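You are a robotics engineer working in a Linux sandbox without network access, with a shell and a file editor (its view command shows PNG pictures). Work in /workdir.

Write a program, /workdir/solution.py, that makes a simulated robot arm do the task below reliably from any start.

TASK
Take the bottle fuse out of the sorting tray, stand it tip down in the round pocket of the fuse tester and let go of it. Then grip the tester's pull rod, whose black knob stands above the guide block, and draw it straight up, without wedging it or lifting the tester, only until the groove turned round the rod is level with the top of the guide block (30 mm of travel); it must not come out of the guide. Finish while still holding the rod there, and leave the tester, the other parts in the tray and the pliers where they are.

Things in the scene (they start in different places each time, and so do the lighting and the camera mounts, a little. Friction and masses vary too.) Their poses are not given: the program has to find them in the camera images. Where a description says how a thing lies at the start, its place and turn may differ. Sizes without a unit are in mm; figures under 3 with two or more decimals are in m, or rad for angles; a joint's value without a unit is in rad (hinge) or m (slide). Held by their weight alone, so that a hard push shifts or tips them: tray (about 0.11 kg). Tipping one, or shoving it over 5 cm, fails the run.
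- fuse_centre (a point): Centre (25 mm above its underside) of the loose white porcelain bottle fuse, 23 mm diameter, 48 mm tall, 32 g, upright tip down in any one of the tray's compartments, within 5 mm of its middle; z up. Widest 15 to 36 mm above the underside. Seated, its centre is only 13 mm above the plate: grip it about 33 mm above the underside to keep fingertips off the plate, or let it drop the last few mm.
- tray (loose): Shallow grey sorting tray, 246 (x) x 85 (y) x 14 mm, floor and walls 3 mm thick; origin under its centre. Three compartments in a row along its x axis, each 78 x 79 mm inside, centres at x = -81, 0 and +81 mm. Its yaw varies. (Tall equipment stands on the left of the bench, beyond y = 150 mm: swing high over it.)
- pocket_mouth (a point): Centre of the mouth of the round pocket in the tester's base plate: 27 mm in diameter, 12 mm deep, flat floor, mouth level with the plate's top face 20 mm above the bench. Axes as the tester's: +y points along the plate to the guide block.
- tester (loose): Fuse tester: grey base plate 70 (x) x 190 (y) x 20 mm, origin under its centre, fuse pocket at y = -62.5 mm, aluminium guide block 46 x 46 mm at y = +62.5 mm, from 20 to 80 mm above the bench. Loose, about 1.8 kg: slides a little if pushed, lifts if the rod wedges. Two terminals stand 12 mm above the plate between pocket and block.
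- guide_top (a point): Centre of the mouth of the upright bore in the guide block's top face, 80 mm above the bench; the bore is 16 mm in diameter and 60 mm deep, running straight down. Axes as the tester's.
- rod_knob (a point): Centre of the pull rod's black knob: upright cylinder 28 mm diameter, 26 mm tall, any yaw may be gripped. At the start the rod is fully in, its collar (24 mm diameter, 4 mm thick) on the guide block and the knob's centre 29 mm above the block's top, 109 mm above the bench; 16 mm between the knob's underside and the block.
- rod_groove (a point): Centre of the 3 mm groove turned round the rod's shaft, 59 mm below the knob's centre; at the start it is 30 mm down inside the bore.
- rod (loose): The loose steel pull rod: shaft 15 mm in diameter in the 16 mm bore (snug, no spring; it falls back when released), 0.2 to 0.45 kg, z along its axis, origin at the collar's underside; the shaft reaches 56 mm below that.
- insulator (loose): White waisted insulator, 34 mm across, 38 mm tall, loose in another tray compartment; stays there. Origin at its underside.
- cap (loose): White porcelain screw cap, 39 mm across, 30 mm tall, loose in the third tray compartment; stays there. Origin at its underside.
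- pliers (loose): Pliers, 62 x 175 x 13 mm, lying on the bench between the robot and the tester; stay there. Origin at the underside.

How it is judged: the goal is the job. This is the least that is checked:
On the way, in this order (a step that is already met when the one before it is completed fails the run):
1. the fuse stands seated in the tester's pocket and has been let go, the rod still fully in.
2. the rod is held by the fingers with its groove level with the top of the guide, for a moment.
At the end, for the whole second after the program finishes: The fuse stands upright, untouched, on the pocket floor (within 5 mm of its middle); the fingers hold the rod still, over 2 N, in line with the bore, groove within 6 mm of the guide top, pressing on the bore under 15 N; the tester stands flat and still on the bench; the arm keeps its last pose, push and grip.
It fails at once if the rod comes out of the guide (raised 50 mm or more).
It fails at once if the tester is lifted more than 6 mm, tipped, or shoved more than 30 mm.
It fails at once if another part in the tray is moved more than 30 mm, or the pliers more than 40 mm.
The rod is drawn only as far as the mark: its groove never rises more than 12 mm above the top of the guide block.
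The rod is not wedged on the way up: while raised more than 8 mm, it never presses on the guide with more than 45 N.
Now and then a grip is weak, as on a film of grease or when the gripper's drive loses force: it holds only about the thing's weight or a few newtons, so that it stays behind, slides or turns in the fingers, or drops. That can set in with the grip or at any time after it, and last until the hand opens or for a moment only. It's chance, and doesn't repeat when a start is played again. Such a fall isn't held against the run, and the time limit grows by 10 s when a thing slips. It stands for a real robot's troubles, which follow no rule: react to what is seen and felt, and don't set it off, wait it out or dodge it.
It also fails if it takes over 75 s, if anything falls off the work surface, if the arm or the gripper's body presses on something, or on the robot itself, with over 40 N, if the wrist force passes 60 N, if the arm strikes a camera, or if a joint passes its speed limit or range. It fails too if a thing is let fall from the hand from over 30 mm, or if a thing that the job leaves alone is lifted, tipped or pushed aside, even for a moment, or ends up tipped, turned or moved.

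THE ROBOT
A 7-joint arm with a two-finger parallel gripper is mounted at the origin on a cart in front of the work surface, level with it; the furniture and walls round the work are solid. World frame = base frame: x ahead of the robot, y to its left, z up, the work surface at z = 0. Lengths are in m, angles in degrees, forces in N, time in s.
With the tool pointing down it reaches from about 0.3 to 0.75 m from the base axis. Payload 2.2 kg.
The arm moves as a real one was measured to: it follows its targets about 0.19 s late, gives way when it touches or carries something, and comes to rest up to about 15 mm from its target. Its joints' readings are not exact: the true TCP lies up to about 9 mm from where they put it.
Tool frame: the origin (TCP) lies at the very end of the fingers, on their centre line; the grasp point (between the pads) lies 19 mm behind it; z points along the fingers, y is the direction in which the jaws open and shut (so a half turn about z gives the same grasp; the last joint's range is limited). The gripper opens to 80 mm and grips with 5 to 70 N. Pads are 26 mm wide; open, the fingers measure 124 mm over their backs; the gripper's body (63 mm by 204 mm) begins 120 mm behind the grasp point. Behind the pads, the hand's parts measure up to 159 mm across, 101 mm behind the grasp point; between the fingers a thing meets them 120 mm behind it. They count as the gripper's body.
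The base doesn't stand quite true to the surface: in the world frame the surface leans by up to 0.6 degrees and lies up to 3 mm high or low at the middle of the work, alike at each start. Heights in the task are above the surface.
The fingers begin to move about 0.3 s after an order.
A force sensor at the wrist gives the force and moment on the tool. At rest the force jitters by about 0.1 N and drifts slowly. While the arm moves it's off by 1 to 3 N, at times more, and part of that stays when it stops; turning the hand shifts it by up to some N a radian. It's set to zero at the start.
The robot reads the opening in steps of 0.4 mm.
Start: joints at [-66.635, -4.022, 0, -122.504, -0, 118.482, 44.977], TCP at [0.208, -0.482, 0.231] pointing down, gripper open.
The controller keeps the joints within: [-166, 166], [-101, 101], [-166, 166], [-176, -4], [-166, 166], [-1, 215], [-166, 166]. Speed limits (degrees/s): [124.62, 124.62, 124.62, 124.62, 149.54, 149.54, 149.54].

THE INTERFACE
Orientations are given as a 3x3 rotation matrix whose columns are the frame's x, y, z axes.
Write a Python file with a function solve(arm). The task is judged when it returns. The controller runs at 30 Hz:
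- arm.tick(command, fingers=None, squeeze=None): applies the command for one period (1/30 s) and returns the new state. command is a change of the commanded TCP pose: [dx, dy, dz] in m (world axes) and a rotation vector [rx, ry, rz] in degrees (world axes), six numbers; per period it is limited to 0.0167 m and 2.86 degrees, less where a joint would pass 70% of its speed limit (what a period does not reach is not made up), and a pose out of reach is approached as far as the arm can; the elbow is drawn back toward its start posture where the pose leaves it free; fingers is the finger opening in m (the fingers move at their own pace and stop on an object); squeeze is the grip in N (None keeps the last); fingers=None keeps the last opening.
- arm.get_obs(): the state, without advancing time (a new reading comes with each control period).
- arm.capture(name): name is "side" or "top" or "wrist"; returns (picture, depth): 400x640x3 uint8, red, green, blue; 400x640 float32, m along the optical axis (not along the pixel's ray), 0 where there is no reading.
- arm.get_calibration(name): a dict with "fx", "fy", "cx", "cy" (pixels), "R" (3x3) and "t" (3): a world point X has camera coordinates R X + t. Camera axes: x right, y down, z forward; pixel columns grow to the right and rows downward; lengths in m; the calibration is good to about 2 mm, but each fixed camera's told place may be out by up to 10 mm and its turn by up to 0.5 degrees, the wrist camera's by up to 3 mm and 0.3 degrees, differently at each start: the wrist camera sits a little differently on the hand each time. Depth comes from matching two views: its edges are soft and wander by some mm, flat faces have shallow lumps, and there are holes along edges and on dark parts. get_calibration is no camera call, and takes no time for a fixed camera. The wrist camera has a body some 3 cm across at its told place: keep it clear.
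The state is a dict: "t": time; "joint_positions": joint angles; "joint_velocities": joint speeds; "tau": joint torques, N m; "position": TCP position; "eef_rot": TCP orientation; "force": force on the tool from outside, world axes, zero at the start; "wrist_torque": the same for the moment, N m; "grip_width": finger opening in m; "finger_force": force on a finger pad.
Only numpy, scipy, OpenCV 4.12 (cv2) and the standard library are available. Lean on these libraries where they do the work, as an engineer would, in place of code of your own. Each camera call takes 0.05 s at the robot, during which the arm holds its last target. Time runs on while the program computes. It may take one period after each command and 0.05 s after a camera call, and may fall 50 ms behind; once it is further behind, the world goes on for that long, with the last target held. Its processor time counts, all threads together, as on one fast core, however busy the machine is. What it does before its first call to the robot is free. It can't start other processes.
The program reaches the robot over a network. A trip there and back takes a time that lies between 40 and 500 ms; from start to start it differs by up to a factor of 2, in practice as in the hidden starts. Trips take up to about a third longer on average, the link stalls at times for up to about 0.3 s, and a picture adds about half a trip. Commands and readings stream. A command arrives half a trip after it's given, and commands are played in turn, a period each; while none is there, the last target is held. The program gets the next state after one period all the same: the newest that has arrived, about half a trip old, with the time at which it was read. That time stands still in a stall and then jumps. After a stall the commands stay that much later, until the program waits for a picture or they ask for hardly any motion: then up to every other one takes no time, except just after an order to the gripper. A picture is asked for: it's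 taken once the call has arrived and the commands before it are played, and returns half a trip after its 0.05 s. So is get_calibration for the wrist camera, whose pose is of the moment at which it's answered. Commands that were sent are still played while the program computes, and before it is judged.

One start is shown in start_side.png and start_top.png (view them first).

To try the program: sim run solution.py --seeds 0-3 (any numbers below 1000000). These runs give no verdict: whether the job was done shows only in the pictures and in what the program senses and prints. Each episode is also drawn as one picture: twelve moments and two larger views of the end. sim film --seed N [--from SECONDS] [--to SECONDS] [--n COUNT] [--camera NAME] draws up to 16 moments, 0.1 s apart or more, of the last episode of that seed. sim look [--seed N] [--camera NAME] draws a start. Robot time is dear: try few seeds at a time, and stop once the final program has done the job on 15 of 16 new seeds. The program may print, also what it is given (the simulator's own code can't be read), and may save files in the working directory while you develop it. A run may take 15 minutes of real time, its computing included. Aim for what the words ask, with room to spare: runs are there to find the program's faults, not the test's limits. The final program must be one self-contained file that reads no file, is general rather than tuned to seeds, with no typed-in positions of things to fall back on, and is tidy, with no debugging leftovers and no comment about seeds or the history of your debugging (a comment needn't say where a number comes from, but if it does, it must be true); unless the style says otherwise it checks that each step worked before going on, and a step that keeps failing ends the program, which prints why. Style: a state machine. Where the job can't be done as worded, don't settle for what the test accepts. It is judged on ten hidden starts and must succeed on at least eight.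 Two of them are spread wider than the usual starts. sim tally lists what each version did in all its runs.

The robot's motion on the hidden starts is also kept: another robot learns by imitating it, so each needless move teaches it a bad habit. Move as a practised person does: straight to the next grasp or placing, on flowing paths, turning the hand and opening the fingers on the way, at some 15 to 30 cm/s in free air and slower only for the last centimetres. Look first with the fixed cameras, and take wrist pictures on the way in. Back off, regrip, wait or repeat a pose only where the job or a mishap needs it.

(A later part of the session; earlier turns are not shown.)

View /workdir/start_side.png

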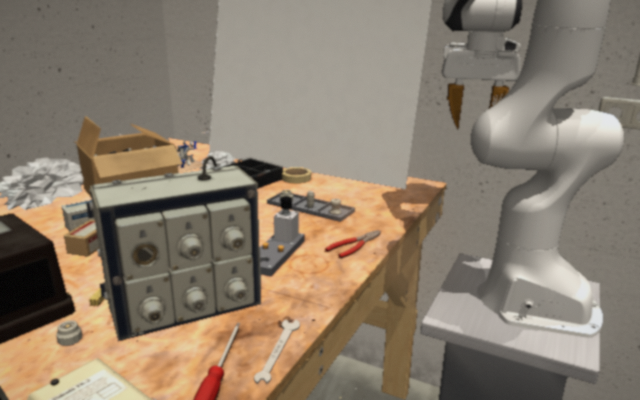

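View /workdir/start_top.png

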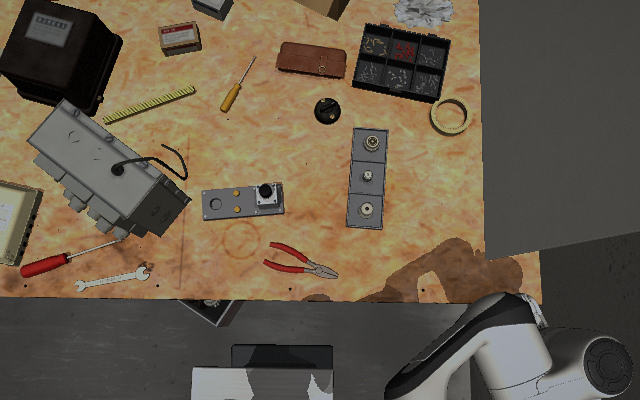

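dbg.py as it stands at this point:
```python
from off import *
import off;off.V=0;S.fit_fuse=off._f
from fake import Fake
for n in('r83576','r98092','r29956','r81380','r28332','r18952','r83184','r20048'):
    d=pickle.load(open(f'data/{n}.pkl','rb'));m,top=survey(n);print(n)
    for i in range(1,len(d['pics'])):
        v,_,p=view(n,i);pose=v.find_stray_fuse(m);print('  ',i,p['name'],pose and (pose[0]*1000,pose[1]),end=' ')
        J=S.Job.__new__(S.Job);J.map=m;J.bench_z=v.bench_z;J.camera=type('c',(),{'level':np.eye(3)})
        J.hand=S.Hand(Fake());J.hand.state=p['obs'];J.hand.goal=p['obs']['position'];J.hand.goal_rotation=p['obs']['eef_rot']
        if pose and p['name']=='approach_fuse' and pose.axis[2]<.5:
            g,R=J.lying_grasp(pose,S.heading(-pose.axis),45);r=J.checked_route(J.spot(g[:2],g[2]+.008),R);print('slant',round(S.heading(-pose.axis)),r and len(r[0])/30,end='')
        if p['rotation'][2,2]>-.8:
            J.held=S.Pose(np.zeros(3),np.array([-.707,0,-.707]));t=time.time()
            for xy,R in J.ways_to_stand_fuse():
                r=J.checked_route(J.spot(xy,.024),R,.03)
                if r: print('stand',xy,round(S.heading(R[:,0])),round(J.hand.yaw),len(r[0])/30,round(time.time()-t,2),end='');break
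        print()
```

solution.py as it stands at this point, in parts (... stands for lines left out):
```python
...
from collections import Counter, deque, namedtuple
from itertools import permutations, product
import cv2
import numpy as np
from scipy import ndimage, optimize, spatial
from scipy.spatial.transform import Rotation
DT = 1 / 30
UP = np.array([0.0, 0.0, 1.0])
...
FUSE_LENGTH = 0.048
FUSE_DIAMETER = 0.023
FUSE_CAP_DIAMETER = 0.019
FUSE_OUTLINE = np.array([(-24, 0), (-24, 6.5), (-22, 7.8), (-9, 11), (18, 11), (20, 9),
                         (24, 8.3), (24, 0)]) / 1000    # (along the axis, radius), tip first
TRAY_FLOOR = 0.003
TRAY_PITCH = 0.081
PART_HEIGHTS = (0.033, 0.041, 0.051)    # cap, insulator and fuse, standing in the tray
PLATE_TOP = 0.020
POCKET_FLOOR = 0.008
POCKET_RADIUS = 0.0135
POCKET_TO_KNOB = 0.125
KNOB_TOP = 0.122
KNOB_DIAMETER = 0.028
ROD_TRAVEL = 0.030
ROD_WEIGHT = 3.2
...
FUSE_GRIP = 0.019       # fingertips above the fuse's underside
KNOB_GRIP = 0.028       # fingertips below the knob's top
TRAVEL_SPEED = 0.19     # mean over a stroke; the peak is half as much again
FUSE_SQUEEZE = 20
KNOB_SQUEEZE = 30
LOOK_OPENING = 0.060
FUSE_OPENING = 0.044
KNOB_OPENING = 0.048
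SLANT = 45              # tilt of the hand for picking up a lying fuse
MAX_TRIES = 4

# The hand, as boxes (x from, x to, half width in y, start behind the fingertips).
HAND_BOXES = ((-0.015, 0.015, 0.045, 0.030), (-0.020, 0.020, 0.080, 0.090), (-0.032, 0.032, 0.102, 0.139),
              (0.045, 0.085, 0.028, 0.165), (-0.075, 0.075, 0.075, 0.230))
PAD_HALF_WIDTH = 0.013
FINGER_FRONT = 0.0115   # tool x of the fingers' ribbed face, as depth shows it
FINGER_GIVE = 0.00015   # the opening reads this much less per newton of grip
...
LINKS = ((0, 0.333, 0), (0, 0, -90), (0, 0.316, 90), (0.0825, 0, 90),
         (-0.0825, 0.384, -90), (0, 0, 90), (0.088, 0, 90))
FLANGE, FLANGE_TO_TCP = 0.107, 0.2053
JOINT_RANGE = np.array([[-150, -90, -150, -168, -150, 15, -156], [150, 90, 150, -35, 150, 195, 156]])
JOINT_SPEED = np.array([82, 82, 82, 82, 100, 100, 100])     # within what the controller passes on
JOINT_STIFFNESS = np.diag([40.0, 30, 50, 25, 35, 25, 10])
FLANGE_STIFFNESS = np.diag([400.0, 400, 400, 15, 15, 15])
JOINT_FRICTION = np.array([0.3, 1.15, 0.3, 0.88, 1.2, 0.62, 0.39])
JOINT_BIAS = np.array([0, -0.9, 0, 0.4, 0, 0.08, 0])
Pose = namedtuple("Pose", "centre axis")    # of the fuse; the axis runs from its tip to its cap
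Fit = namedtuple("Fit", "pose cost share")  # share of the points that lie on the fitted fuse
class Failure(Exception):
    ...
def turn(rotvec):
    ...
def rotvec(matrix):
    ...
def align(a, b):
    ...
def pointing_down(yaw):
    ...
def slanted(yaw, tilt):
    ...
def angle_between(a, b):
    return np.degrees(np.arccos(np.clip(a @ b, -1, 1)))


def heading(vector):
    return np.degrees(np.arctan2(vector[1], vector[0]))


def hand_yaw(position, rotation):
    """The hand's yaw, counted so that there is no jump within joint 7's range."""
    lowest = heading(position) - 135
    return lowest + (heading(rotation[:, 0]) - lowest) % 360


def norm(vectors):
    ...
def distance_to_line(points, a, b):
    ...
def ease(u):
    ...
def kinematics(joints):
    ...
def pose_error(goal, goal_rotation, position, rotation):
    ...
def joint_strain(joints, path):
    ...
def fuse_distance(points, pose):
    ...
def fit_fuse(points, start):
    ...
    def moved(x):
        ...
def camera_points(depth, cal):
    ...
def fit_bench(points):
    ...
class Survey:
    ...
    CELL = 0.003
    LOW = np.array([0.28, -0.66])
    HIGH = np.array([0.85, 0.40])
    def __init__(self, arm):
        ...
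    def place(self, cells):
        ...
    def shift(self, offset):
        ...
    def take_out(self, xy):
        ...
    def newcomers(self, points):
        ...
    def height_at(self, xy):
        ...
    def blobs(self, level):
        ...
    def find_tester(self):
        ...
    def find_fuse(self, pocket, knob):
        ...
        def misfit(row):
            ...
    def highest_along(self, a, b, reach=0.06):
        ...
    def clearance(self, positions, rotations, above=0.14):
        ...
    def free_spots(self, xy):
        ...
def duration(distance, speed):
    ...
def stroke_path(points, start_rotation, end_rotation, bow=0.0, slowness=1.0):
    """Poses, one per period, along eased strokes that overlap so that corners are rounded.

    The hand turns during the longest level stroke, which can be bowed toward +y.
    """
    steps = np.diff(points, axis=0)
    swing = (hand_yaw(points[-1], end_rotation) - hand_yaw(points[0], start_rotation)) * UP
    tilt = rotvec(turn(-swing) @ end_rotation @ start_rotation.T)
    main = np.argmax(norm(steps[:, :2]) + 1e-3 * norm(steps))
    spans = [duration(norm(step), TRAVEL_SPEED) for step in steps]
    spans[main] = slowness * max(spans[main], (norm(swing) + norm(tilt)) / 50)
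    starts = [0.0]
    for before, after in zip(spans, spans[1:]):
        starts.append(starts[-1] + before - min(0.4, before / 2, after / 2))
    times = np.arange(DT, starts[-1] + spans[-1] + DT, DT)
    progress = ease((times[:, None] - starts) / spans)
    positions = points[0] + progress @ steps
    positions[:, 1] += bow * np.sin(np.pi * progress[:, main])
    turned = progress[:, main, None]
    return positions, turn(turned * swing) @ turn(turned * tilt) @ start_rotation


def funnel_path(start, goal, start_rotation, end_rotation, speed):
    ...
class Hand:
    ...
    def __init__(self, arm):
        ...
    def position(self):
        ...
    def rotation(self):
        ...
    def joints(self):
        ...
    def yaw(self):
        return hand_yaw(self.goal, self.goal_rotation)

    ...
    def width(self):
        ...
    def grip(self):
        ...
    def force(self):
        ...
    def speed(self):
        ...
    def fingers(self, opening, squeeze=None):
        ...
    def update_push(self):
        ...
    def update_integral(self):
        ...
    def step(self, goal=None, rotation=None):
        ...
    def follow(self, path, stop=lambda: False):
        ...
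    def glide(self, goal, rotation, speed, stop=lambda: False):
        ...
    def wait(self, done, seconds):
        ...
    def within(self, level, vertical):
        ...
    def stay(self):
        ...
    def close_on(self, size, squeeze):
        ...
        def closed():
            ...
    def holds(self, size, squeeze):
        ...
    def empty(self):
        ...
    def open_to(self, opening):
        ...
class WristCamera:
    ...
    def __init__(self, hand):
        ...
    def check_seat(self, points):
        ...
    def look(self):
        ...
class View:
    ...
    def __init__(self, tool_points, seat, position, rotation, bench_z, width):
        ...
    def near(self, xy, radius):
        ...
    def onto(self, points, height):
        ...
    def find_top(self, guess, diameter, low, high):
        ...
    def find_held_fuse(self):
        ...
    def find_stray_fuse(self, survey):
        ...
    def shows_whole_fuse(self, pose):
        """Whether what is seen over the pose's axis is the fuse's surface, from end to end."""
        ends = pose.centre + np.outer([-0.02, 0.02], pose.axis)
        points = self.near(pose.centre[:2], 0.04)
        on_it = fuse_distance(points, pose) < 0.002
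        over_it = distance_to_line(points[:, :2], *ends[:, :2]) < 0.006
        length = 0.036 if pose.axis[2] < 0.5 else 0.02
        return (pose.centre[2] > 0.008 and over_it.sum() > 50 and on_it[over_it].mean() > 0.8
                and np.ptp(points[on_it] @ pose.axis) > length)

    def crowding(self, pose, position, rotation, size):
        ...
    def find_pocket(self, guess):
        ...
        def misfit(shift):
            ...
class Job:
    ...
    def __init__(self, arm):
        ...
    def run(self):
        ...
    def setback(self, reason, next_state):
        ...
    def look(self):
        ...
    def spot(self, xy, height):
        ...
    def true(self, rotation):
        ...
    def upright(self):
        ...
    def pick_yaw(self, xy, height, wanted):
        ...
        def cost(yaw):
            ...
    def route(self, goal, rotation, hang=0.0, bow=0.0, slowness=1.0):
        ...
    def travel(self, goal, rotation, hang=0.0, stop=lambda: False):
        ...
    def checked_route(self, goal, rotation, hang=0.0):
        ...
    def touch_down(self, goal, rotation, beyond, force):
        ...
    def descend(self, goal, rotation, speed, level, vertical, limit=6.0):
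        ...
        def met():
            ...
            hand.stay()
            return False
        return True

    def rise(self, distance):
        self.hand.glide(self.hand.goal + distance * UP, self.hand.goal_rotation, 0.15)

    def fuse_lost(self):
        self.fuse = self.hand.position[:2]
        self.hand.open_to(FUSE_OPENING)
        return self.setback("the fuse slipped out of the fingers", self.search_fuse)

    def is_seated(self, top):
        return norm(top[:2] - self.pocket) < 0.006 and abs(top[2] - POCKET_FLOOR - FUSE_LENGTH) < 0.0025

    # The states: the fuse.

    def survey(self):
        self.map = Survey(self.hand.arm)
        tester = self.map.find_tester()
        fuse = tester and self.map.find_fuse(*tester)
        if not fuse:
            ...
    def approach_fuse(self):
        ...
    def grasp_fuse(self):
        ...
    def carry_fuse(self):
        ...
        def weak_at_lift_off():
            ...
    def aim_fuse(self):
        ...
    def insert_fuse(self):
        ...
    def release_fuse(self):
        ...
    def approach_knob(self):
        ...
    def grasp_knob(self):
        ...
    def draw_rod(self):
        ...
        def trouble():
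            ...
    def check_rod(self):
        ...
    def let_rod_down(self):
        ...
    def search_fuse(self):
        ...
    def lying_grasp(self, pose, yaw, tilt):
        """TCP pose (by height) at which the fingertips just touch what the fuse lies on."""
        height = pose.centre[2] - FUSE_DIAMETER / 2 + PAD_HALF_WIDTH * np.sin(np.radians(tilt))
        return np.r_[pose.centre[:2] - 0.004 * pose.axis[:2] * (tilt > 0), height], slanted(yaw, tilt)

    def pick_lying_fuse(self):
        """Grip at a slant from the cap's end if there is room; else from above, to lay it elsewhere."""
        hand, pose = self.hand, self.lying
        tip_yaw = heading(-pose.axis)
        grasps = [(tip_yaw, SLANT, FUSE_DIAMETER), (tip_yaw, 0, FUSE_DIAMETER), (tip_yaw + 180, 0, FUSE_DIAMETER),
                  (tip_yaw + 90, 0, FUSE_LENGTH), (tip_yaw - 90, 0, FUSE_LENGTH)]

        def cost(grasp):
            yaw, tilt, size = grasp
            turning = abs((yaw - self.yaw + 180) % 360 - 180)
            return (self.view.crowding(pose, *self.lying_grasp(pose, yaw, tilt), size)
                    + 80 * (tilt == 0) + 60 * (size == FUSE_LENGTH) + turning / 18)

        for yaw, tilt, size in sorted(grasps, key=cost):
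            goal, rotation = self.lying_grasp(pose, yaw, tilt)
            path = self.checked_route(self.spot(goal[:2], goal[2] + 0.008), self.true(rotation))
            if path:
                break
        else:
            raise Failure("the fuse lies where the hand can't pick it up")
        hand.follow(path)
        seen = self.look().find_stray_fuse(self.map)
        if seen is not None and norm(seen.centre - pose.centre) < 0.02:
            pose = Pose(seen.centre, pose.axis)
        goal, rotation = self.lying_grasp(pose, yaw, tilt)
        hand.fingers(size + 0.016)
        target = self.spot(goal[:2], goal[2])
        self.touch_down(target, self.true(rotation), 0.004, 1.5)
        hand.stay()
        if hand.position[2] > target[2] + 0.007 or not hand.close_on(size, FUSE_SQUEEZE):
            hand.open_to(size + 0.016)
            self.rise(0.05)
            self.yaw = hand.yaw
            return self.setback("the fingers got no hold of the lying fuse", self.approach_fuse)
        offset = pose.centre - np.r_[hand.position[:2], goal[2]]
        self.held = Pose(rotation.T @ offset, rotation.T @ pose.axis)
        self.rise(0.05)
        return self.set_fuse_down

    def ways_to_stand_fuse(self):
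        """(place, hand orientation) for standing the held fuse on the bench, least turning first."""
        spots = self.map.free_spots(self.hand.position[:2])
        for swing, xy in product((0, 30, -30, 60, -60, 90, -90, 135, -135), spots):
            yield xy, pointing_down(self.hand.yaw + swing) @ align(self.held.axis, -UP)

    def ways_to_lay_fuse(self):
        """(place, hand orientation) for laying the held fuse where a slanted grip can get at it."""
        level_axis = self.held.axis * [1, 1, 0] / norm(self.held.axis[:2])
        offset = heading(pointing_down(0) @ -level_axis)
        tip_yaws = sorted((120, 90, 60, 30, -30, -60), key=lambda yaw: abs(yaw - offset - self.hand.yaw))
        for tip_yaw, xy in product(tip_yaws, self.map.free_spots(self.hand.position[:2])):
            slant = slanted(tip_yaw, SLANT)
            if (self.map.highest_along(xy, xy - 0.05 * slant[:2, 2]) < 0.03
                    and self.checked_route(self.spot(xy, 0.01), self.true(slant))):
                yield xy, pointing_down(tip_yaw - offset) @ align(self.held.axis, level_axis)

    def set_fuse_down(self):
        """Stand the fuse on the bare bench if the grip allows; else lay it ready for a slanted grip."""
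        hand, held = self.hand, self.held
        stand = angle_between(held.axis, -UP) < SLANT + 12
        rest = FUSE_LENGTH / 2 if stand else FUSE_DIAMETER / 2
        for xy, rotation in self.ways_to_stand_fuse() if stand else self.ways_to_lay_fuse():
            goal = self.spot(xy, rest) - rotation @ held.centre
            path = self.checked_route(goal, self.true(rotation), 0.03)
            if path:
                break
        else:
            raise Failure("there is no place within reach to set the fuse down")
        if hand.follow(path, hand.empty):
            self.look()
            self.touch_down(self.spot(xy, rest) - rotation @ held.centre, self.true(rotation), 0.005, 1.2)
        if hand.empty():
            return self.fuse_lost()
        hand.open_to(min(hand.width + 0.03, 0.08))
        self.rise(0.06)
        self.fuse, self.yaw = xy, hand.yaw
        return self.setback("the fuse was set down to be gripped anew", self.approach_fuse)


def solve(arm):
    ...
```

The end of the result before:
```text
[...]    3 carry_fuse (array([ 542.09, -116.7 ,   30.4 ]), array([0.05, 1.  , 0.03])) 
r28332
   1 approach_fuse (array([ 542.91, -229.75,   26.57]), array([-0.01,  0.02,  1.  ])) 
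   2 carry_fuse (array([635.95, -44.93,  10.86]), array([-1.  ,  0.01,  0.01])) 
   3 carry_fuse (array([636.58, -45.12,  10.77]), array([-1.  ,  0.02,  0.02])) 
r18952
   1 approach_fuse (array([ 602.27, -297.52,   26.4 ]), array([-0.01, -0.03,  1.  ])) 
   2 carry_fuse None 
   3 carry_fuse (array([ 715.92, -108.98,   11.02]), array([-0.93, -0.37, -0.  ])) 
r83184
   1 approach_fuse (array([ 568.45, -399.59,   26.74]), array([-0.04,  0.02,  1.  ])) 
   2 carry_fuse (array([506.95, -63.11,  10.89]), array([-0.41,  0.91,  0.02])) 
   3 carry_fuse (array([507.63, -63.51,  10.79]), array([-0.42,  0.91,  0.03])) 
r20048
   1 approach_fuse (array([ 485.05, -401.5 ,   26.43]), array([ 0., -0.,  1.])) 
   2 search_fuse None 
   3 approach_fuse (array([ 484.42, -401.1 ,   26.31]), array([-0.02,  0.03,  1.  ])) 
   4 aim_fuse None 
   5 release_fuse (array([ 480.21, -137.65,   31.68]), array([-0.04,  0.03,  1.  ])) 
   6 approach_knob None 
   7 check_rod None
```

```bash
cd /workdir; python3 - <<'E'
s=open('solution.py').read()
def rep(a,b):
    global s
    assert s.count(a)==1,(s.count(a),a)
    s=s.replace(a,b)
def between(a,b,new):
    global s
    i=s.index(a);j=s.index(b,i);s=s[:i]+new+s[j:]
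between("def hand_yaw(","def norm(",'''def lean_and_yaw(position, rotation):
    """The hand's lean from straight down, and its yaw counted without a jump in joint 7's range."""
    lean = align(-UP, rotation[:, 2])
    lowest = heading(position) - 135
    return rotvec(lean), lowest + (heading(lean.T @ rotation[:, 0]) - lowest) % 360


''')
rep("return hand_yaw(self.goal, self.goal_rotation)","return lean_and_yaw(self.goal, self.goal_rotation)[1]")
between("    swing = (hand_yaw","    main =",'''    lean, yaw = lean_and_yaw(points[0], start_rotation)
    end_lean, end_yaw = lean_and_yaw(points[-1], end_rotation)
''')
rep("(norm(swing) + norm(tilt)) / 50)","np.hypot(end_yaw - yaw, 1.3 * norm(end_lean - lean)) / 50)")
rep("turn(turned * swing) @ turn(turned * tilt) @ start_rotation","turn(lean + turned * (end_lean - lean)) @ pointing_down(yaw + turned * (end_yaw - yaw))")
rep("return (pose.centre[2] > 0.008 and over_it","return (pose.centre[2] > 0.008 and pose.axis[2] > -0.4 and over_it")
rep("pose.axis[:2] * (tilt > 0)","pose.axis[:2] * (tilt != 0)")
rep("np.sin(np.radians(tilt))","abs(np.sin(np.radians(tilt)))")
rep("grasps = [(tip_yaw, SLANT, FUSE_DIAMETER), (tip_yaw, 0,","grasps = [(tip_yaw, SLANT, FUSE_DIAMETER), (tip_yaw + 180, -SLANT, FUSE_DIAMETER),\n                  (tip_yaw, 0,")
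between("        seen = self.look().find_stray_fuse","        goal, rotation = self.lying_grasp(pose, yaw, tilt)\n        hand.fingers",'''        points = self.map.newcomers(self.look().near(pose.centre[:2], 0.035))
        if len(points) > 100:
            fit = fit_fuse(points, pose)
            if fit.share > 0.7 and norm(fit.pose.centre - pose.centre) < 0.012:
                pose = Pose(fit.pose.centre, pose.axis)
''')
between("        tip_yaws = sorted(","    def set_fuse_down",'''        for swing, xy in product(SWINGS, self.map.free_spots(self.hand.position[:2])):
            tip_yaw = self.hand.yaw + swing + offset
            if abs(np.sin(np.radians(tip_yaw - heading(xy)))) < 0.7:
                continue    # a slant toward or away from the base strains the wrist
            slants = (slanted(tip_yaw, SLANT), slanted(tip_yaw + 180, -SLANT))
            if (self.map.highest_along(xy, xy - 0.05 * slants[0][:2, 2]) < 0.03
                    and any(self.checked_route(self.spot(xy, 0.01), self.true(slant)) for slant in slants)):
                yield xy, pointing_down(self.hand.yaw + swing) @ align(self.held.axis, level_axis)

''')
rep("product((0, 30, -30, 60, -60, 90, -90, 135, -135), spots)","product(SWINGS, spots)")
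rep("MAX_TRIES = 4\n","SWINGS = (0, 30, -30, 60, -60, 90, -90, 135, -135)  # changes of yaw tried for setting it down\nMAX_TRIES = 4\n")
between("    def fuse_lost(","    def is_seated",'''    def fuse_lost(self):
        stayed_behind = norm(self.hand.position[:2] - self.fuse) < 0.03
        if not stayed_behind:
            self.fuse = self.hand.position[:2]
        self.hand.open_to(FUSE_OPENING)
        self.yaw = self.hand.yaw
        return self.setback("the fuse slipped out of the fingers",
                            self.approach_fuse if stayed_behind else self.search_fuse)

''')
open('solution.py','w').write(s)
t=open('dbg.py').read()
t=t.replace("g,R=J.lying_grasp(pose,S.heading(-pose.axis),45);r=J.checked_route(J.spot(g[:2],g[2]+.008),R);print('slant',round(S.heading(-pose.axis)),r and len(r[0])/30,end='')",
"""
            for a,b in((0,45),(180,-45)):
                g,R=J.lying_grasp(pose,S.heading(-pose.axis)+a,b);r=J.checked_route(J.spot(g[:2],g[2]+.008),R);print(' slant',round(S.heading(-pose.axis)),r and round(len(r[0])/30,1),end='')
            J.held=S.Pose(np.zeros(3),np.array([-1.,0,0]));t=time.time()
            for xy,R in J.ways_to_lay_fuse():
                if J.checked_route(J.spot(xy,.003),R,.03): print(' lay',xy,round(S.heading(R[:,0])),round(J.hand.yaw),round(time.time()-t,2),end='');break""")
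t=t.replace("if r: print('stand'","if not r and time.time()-t<.3: print('\\n  no',xy,round(S.heading(R[:,0])),m.clearance([J.spot(xy,.024)],[R],.06),S.joint_strain(J.hand.joints,J.route(J.spot(xy,.074),R)),end='')\n                if r: print('stand'").replace(",'r81380','r28332','r18952','r83184','r20048'","")
open('dbg.py','w').write(t)
E
OMP_NUM_THREADS=1 python3 dbg.py
```

```text
r83576
   1 approach_fuse (array([ 539.65, -329.41,   26.66]), array([-0.02,  0.04,  1.  ])) 
   2 aim_fuse (array([ 461.95, -127.13,   31.06]), array([ 0.8 , -0.6 ,  0.01])) 
   3 search_fuse (array([ 461.77, -127.57,   30.96]), array([ 0.8, -0.6, -0. ])) 
   4 approach_fuse None 
   5 pick_lying_fuse (array([ 461.49, -127.3 ,   30.95]), array([ 0.8 , -0.6 ,  0.02])) 
   6 set_fuse_down (array([553.74,  -4.93,  59.15]), array([ 0.51, -0.86, -0.  ])) 
   7 approach_fuse (array([553.62,  -5.39,  10.97]), array([ 0.51, -0.86,  0.01]))  slant 121 3.8 slant 121 1.2 lay [ 0.49 -0.06] -60 -60 0.02
   8 pick_lying_fuse (array([554.22,  -5.21,  10.99]), array([ 0.5 , -0.87,  0.02])) 
   9 approach_fuse (array([552.95,  -4.94,  10.87]), array([ 0.51, -0.86,  0.01]))  slant 121 3.8 slant 121 1.2 lay [0.4  0.12] -30 -60 0.03
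   10 pick_lying_fuse (array([553.64,  -4.85,  10.92]), array([ 0.49, -0.87,  0.01])) 
r98092
   1 approach_fuse (array([ 565.97, -295.79,   26.5 ]), array([-0.01, -0.  ,  1.  ])) 
   2 aim_fuse None 
   3 search_fuse None 
   4 approach_fuse None 
   5 approach_fuse None 
   6 pick_lying_fuse None 
   7 approach_fuse None 
   8 pick_lying_fuse (array([ 644.46, -129.5 ,   10.59]), array([0.98, 0.19, 0.04])) 
   9 approach_fuse (array([ 646.52, -128.92,   10.79]), array([0.99, 0.16, 0.01]))  slant -171 None slant -171 None lay [ 0.47 -0.06] -52 -52 0.02
   10 pick_lying_fuse (array([ 647.75, -127.78,   10.74]), array([0.99, 0.14, 0.02])) 
   11 approach_fuse (array([ 647.64, -127.88,   10.77]), array([0.99, 0.16, 0.02]))  slant -171 None slant -171 None lay [ 0.5  -0.06] -51 -81 0.04
   12 pick_lying_fuse (array([ 647.42, -127.74,   10.87]), array([0.99, 0.17, 0.02])) 
r29956
   1 approach_fuse (array([ 403.38, -247.68,   26.63]), array([ 0.02, -0.02,  1.  ])) 
   2 search_fuse (array([ 478.77, -127.13,   10.51]), array([0.35, 0.94, 0.03])) 
   3 approach_fuse (array([ 479.69, -127.9 ,   10.47]), array([0.36, 0.93, 0.02]))  slant -111 None slant -111 None lay [ 0.49 -0.34] 11 -19 0.02
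   4 pick_lying_fuse (array([ 479.24, -128.51,   10.42]), array([0.32, 0.95, 0.03])) 
   5 set_fuse_down (array([ 491.59, -131.14,   61.38]), array([-0.48, -0.88,  0.02])) 
   6 approach_fuse (array([ 491.39, -131.24,   10.38]), array([-0.52, -0.85,  0.04]))  slant 59 4.9 slant 59 1.3 lay [ 0.61 -0.13] -105 -105 0.02
   7 pick_lying_fuse (array([ 491.2 , -130.96,   10.47]), array([-0.58, -0.81,  0.05]))
```

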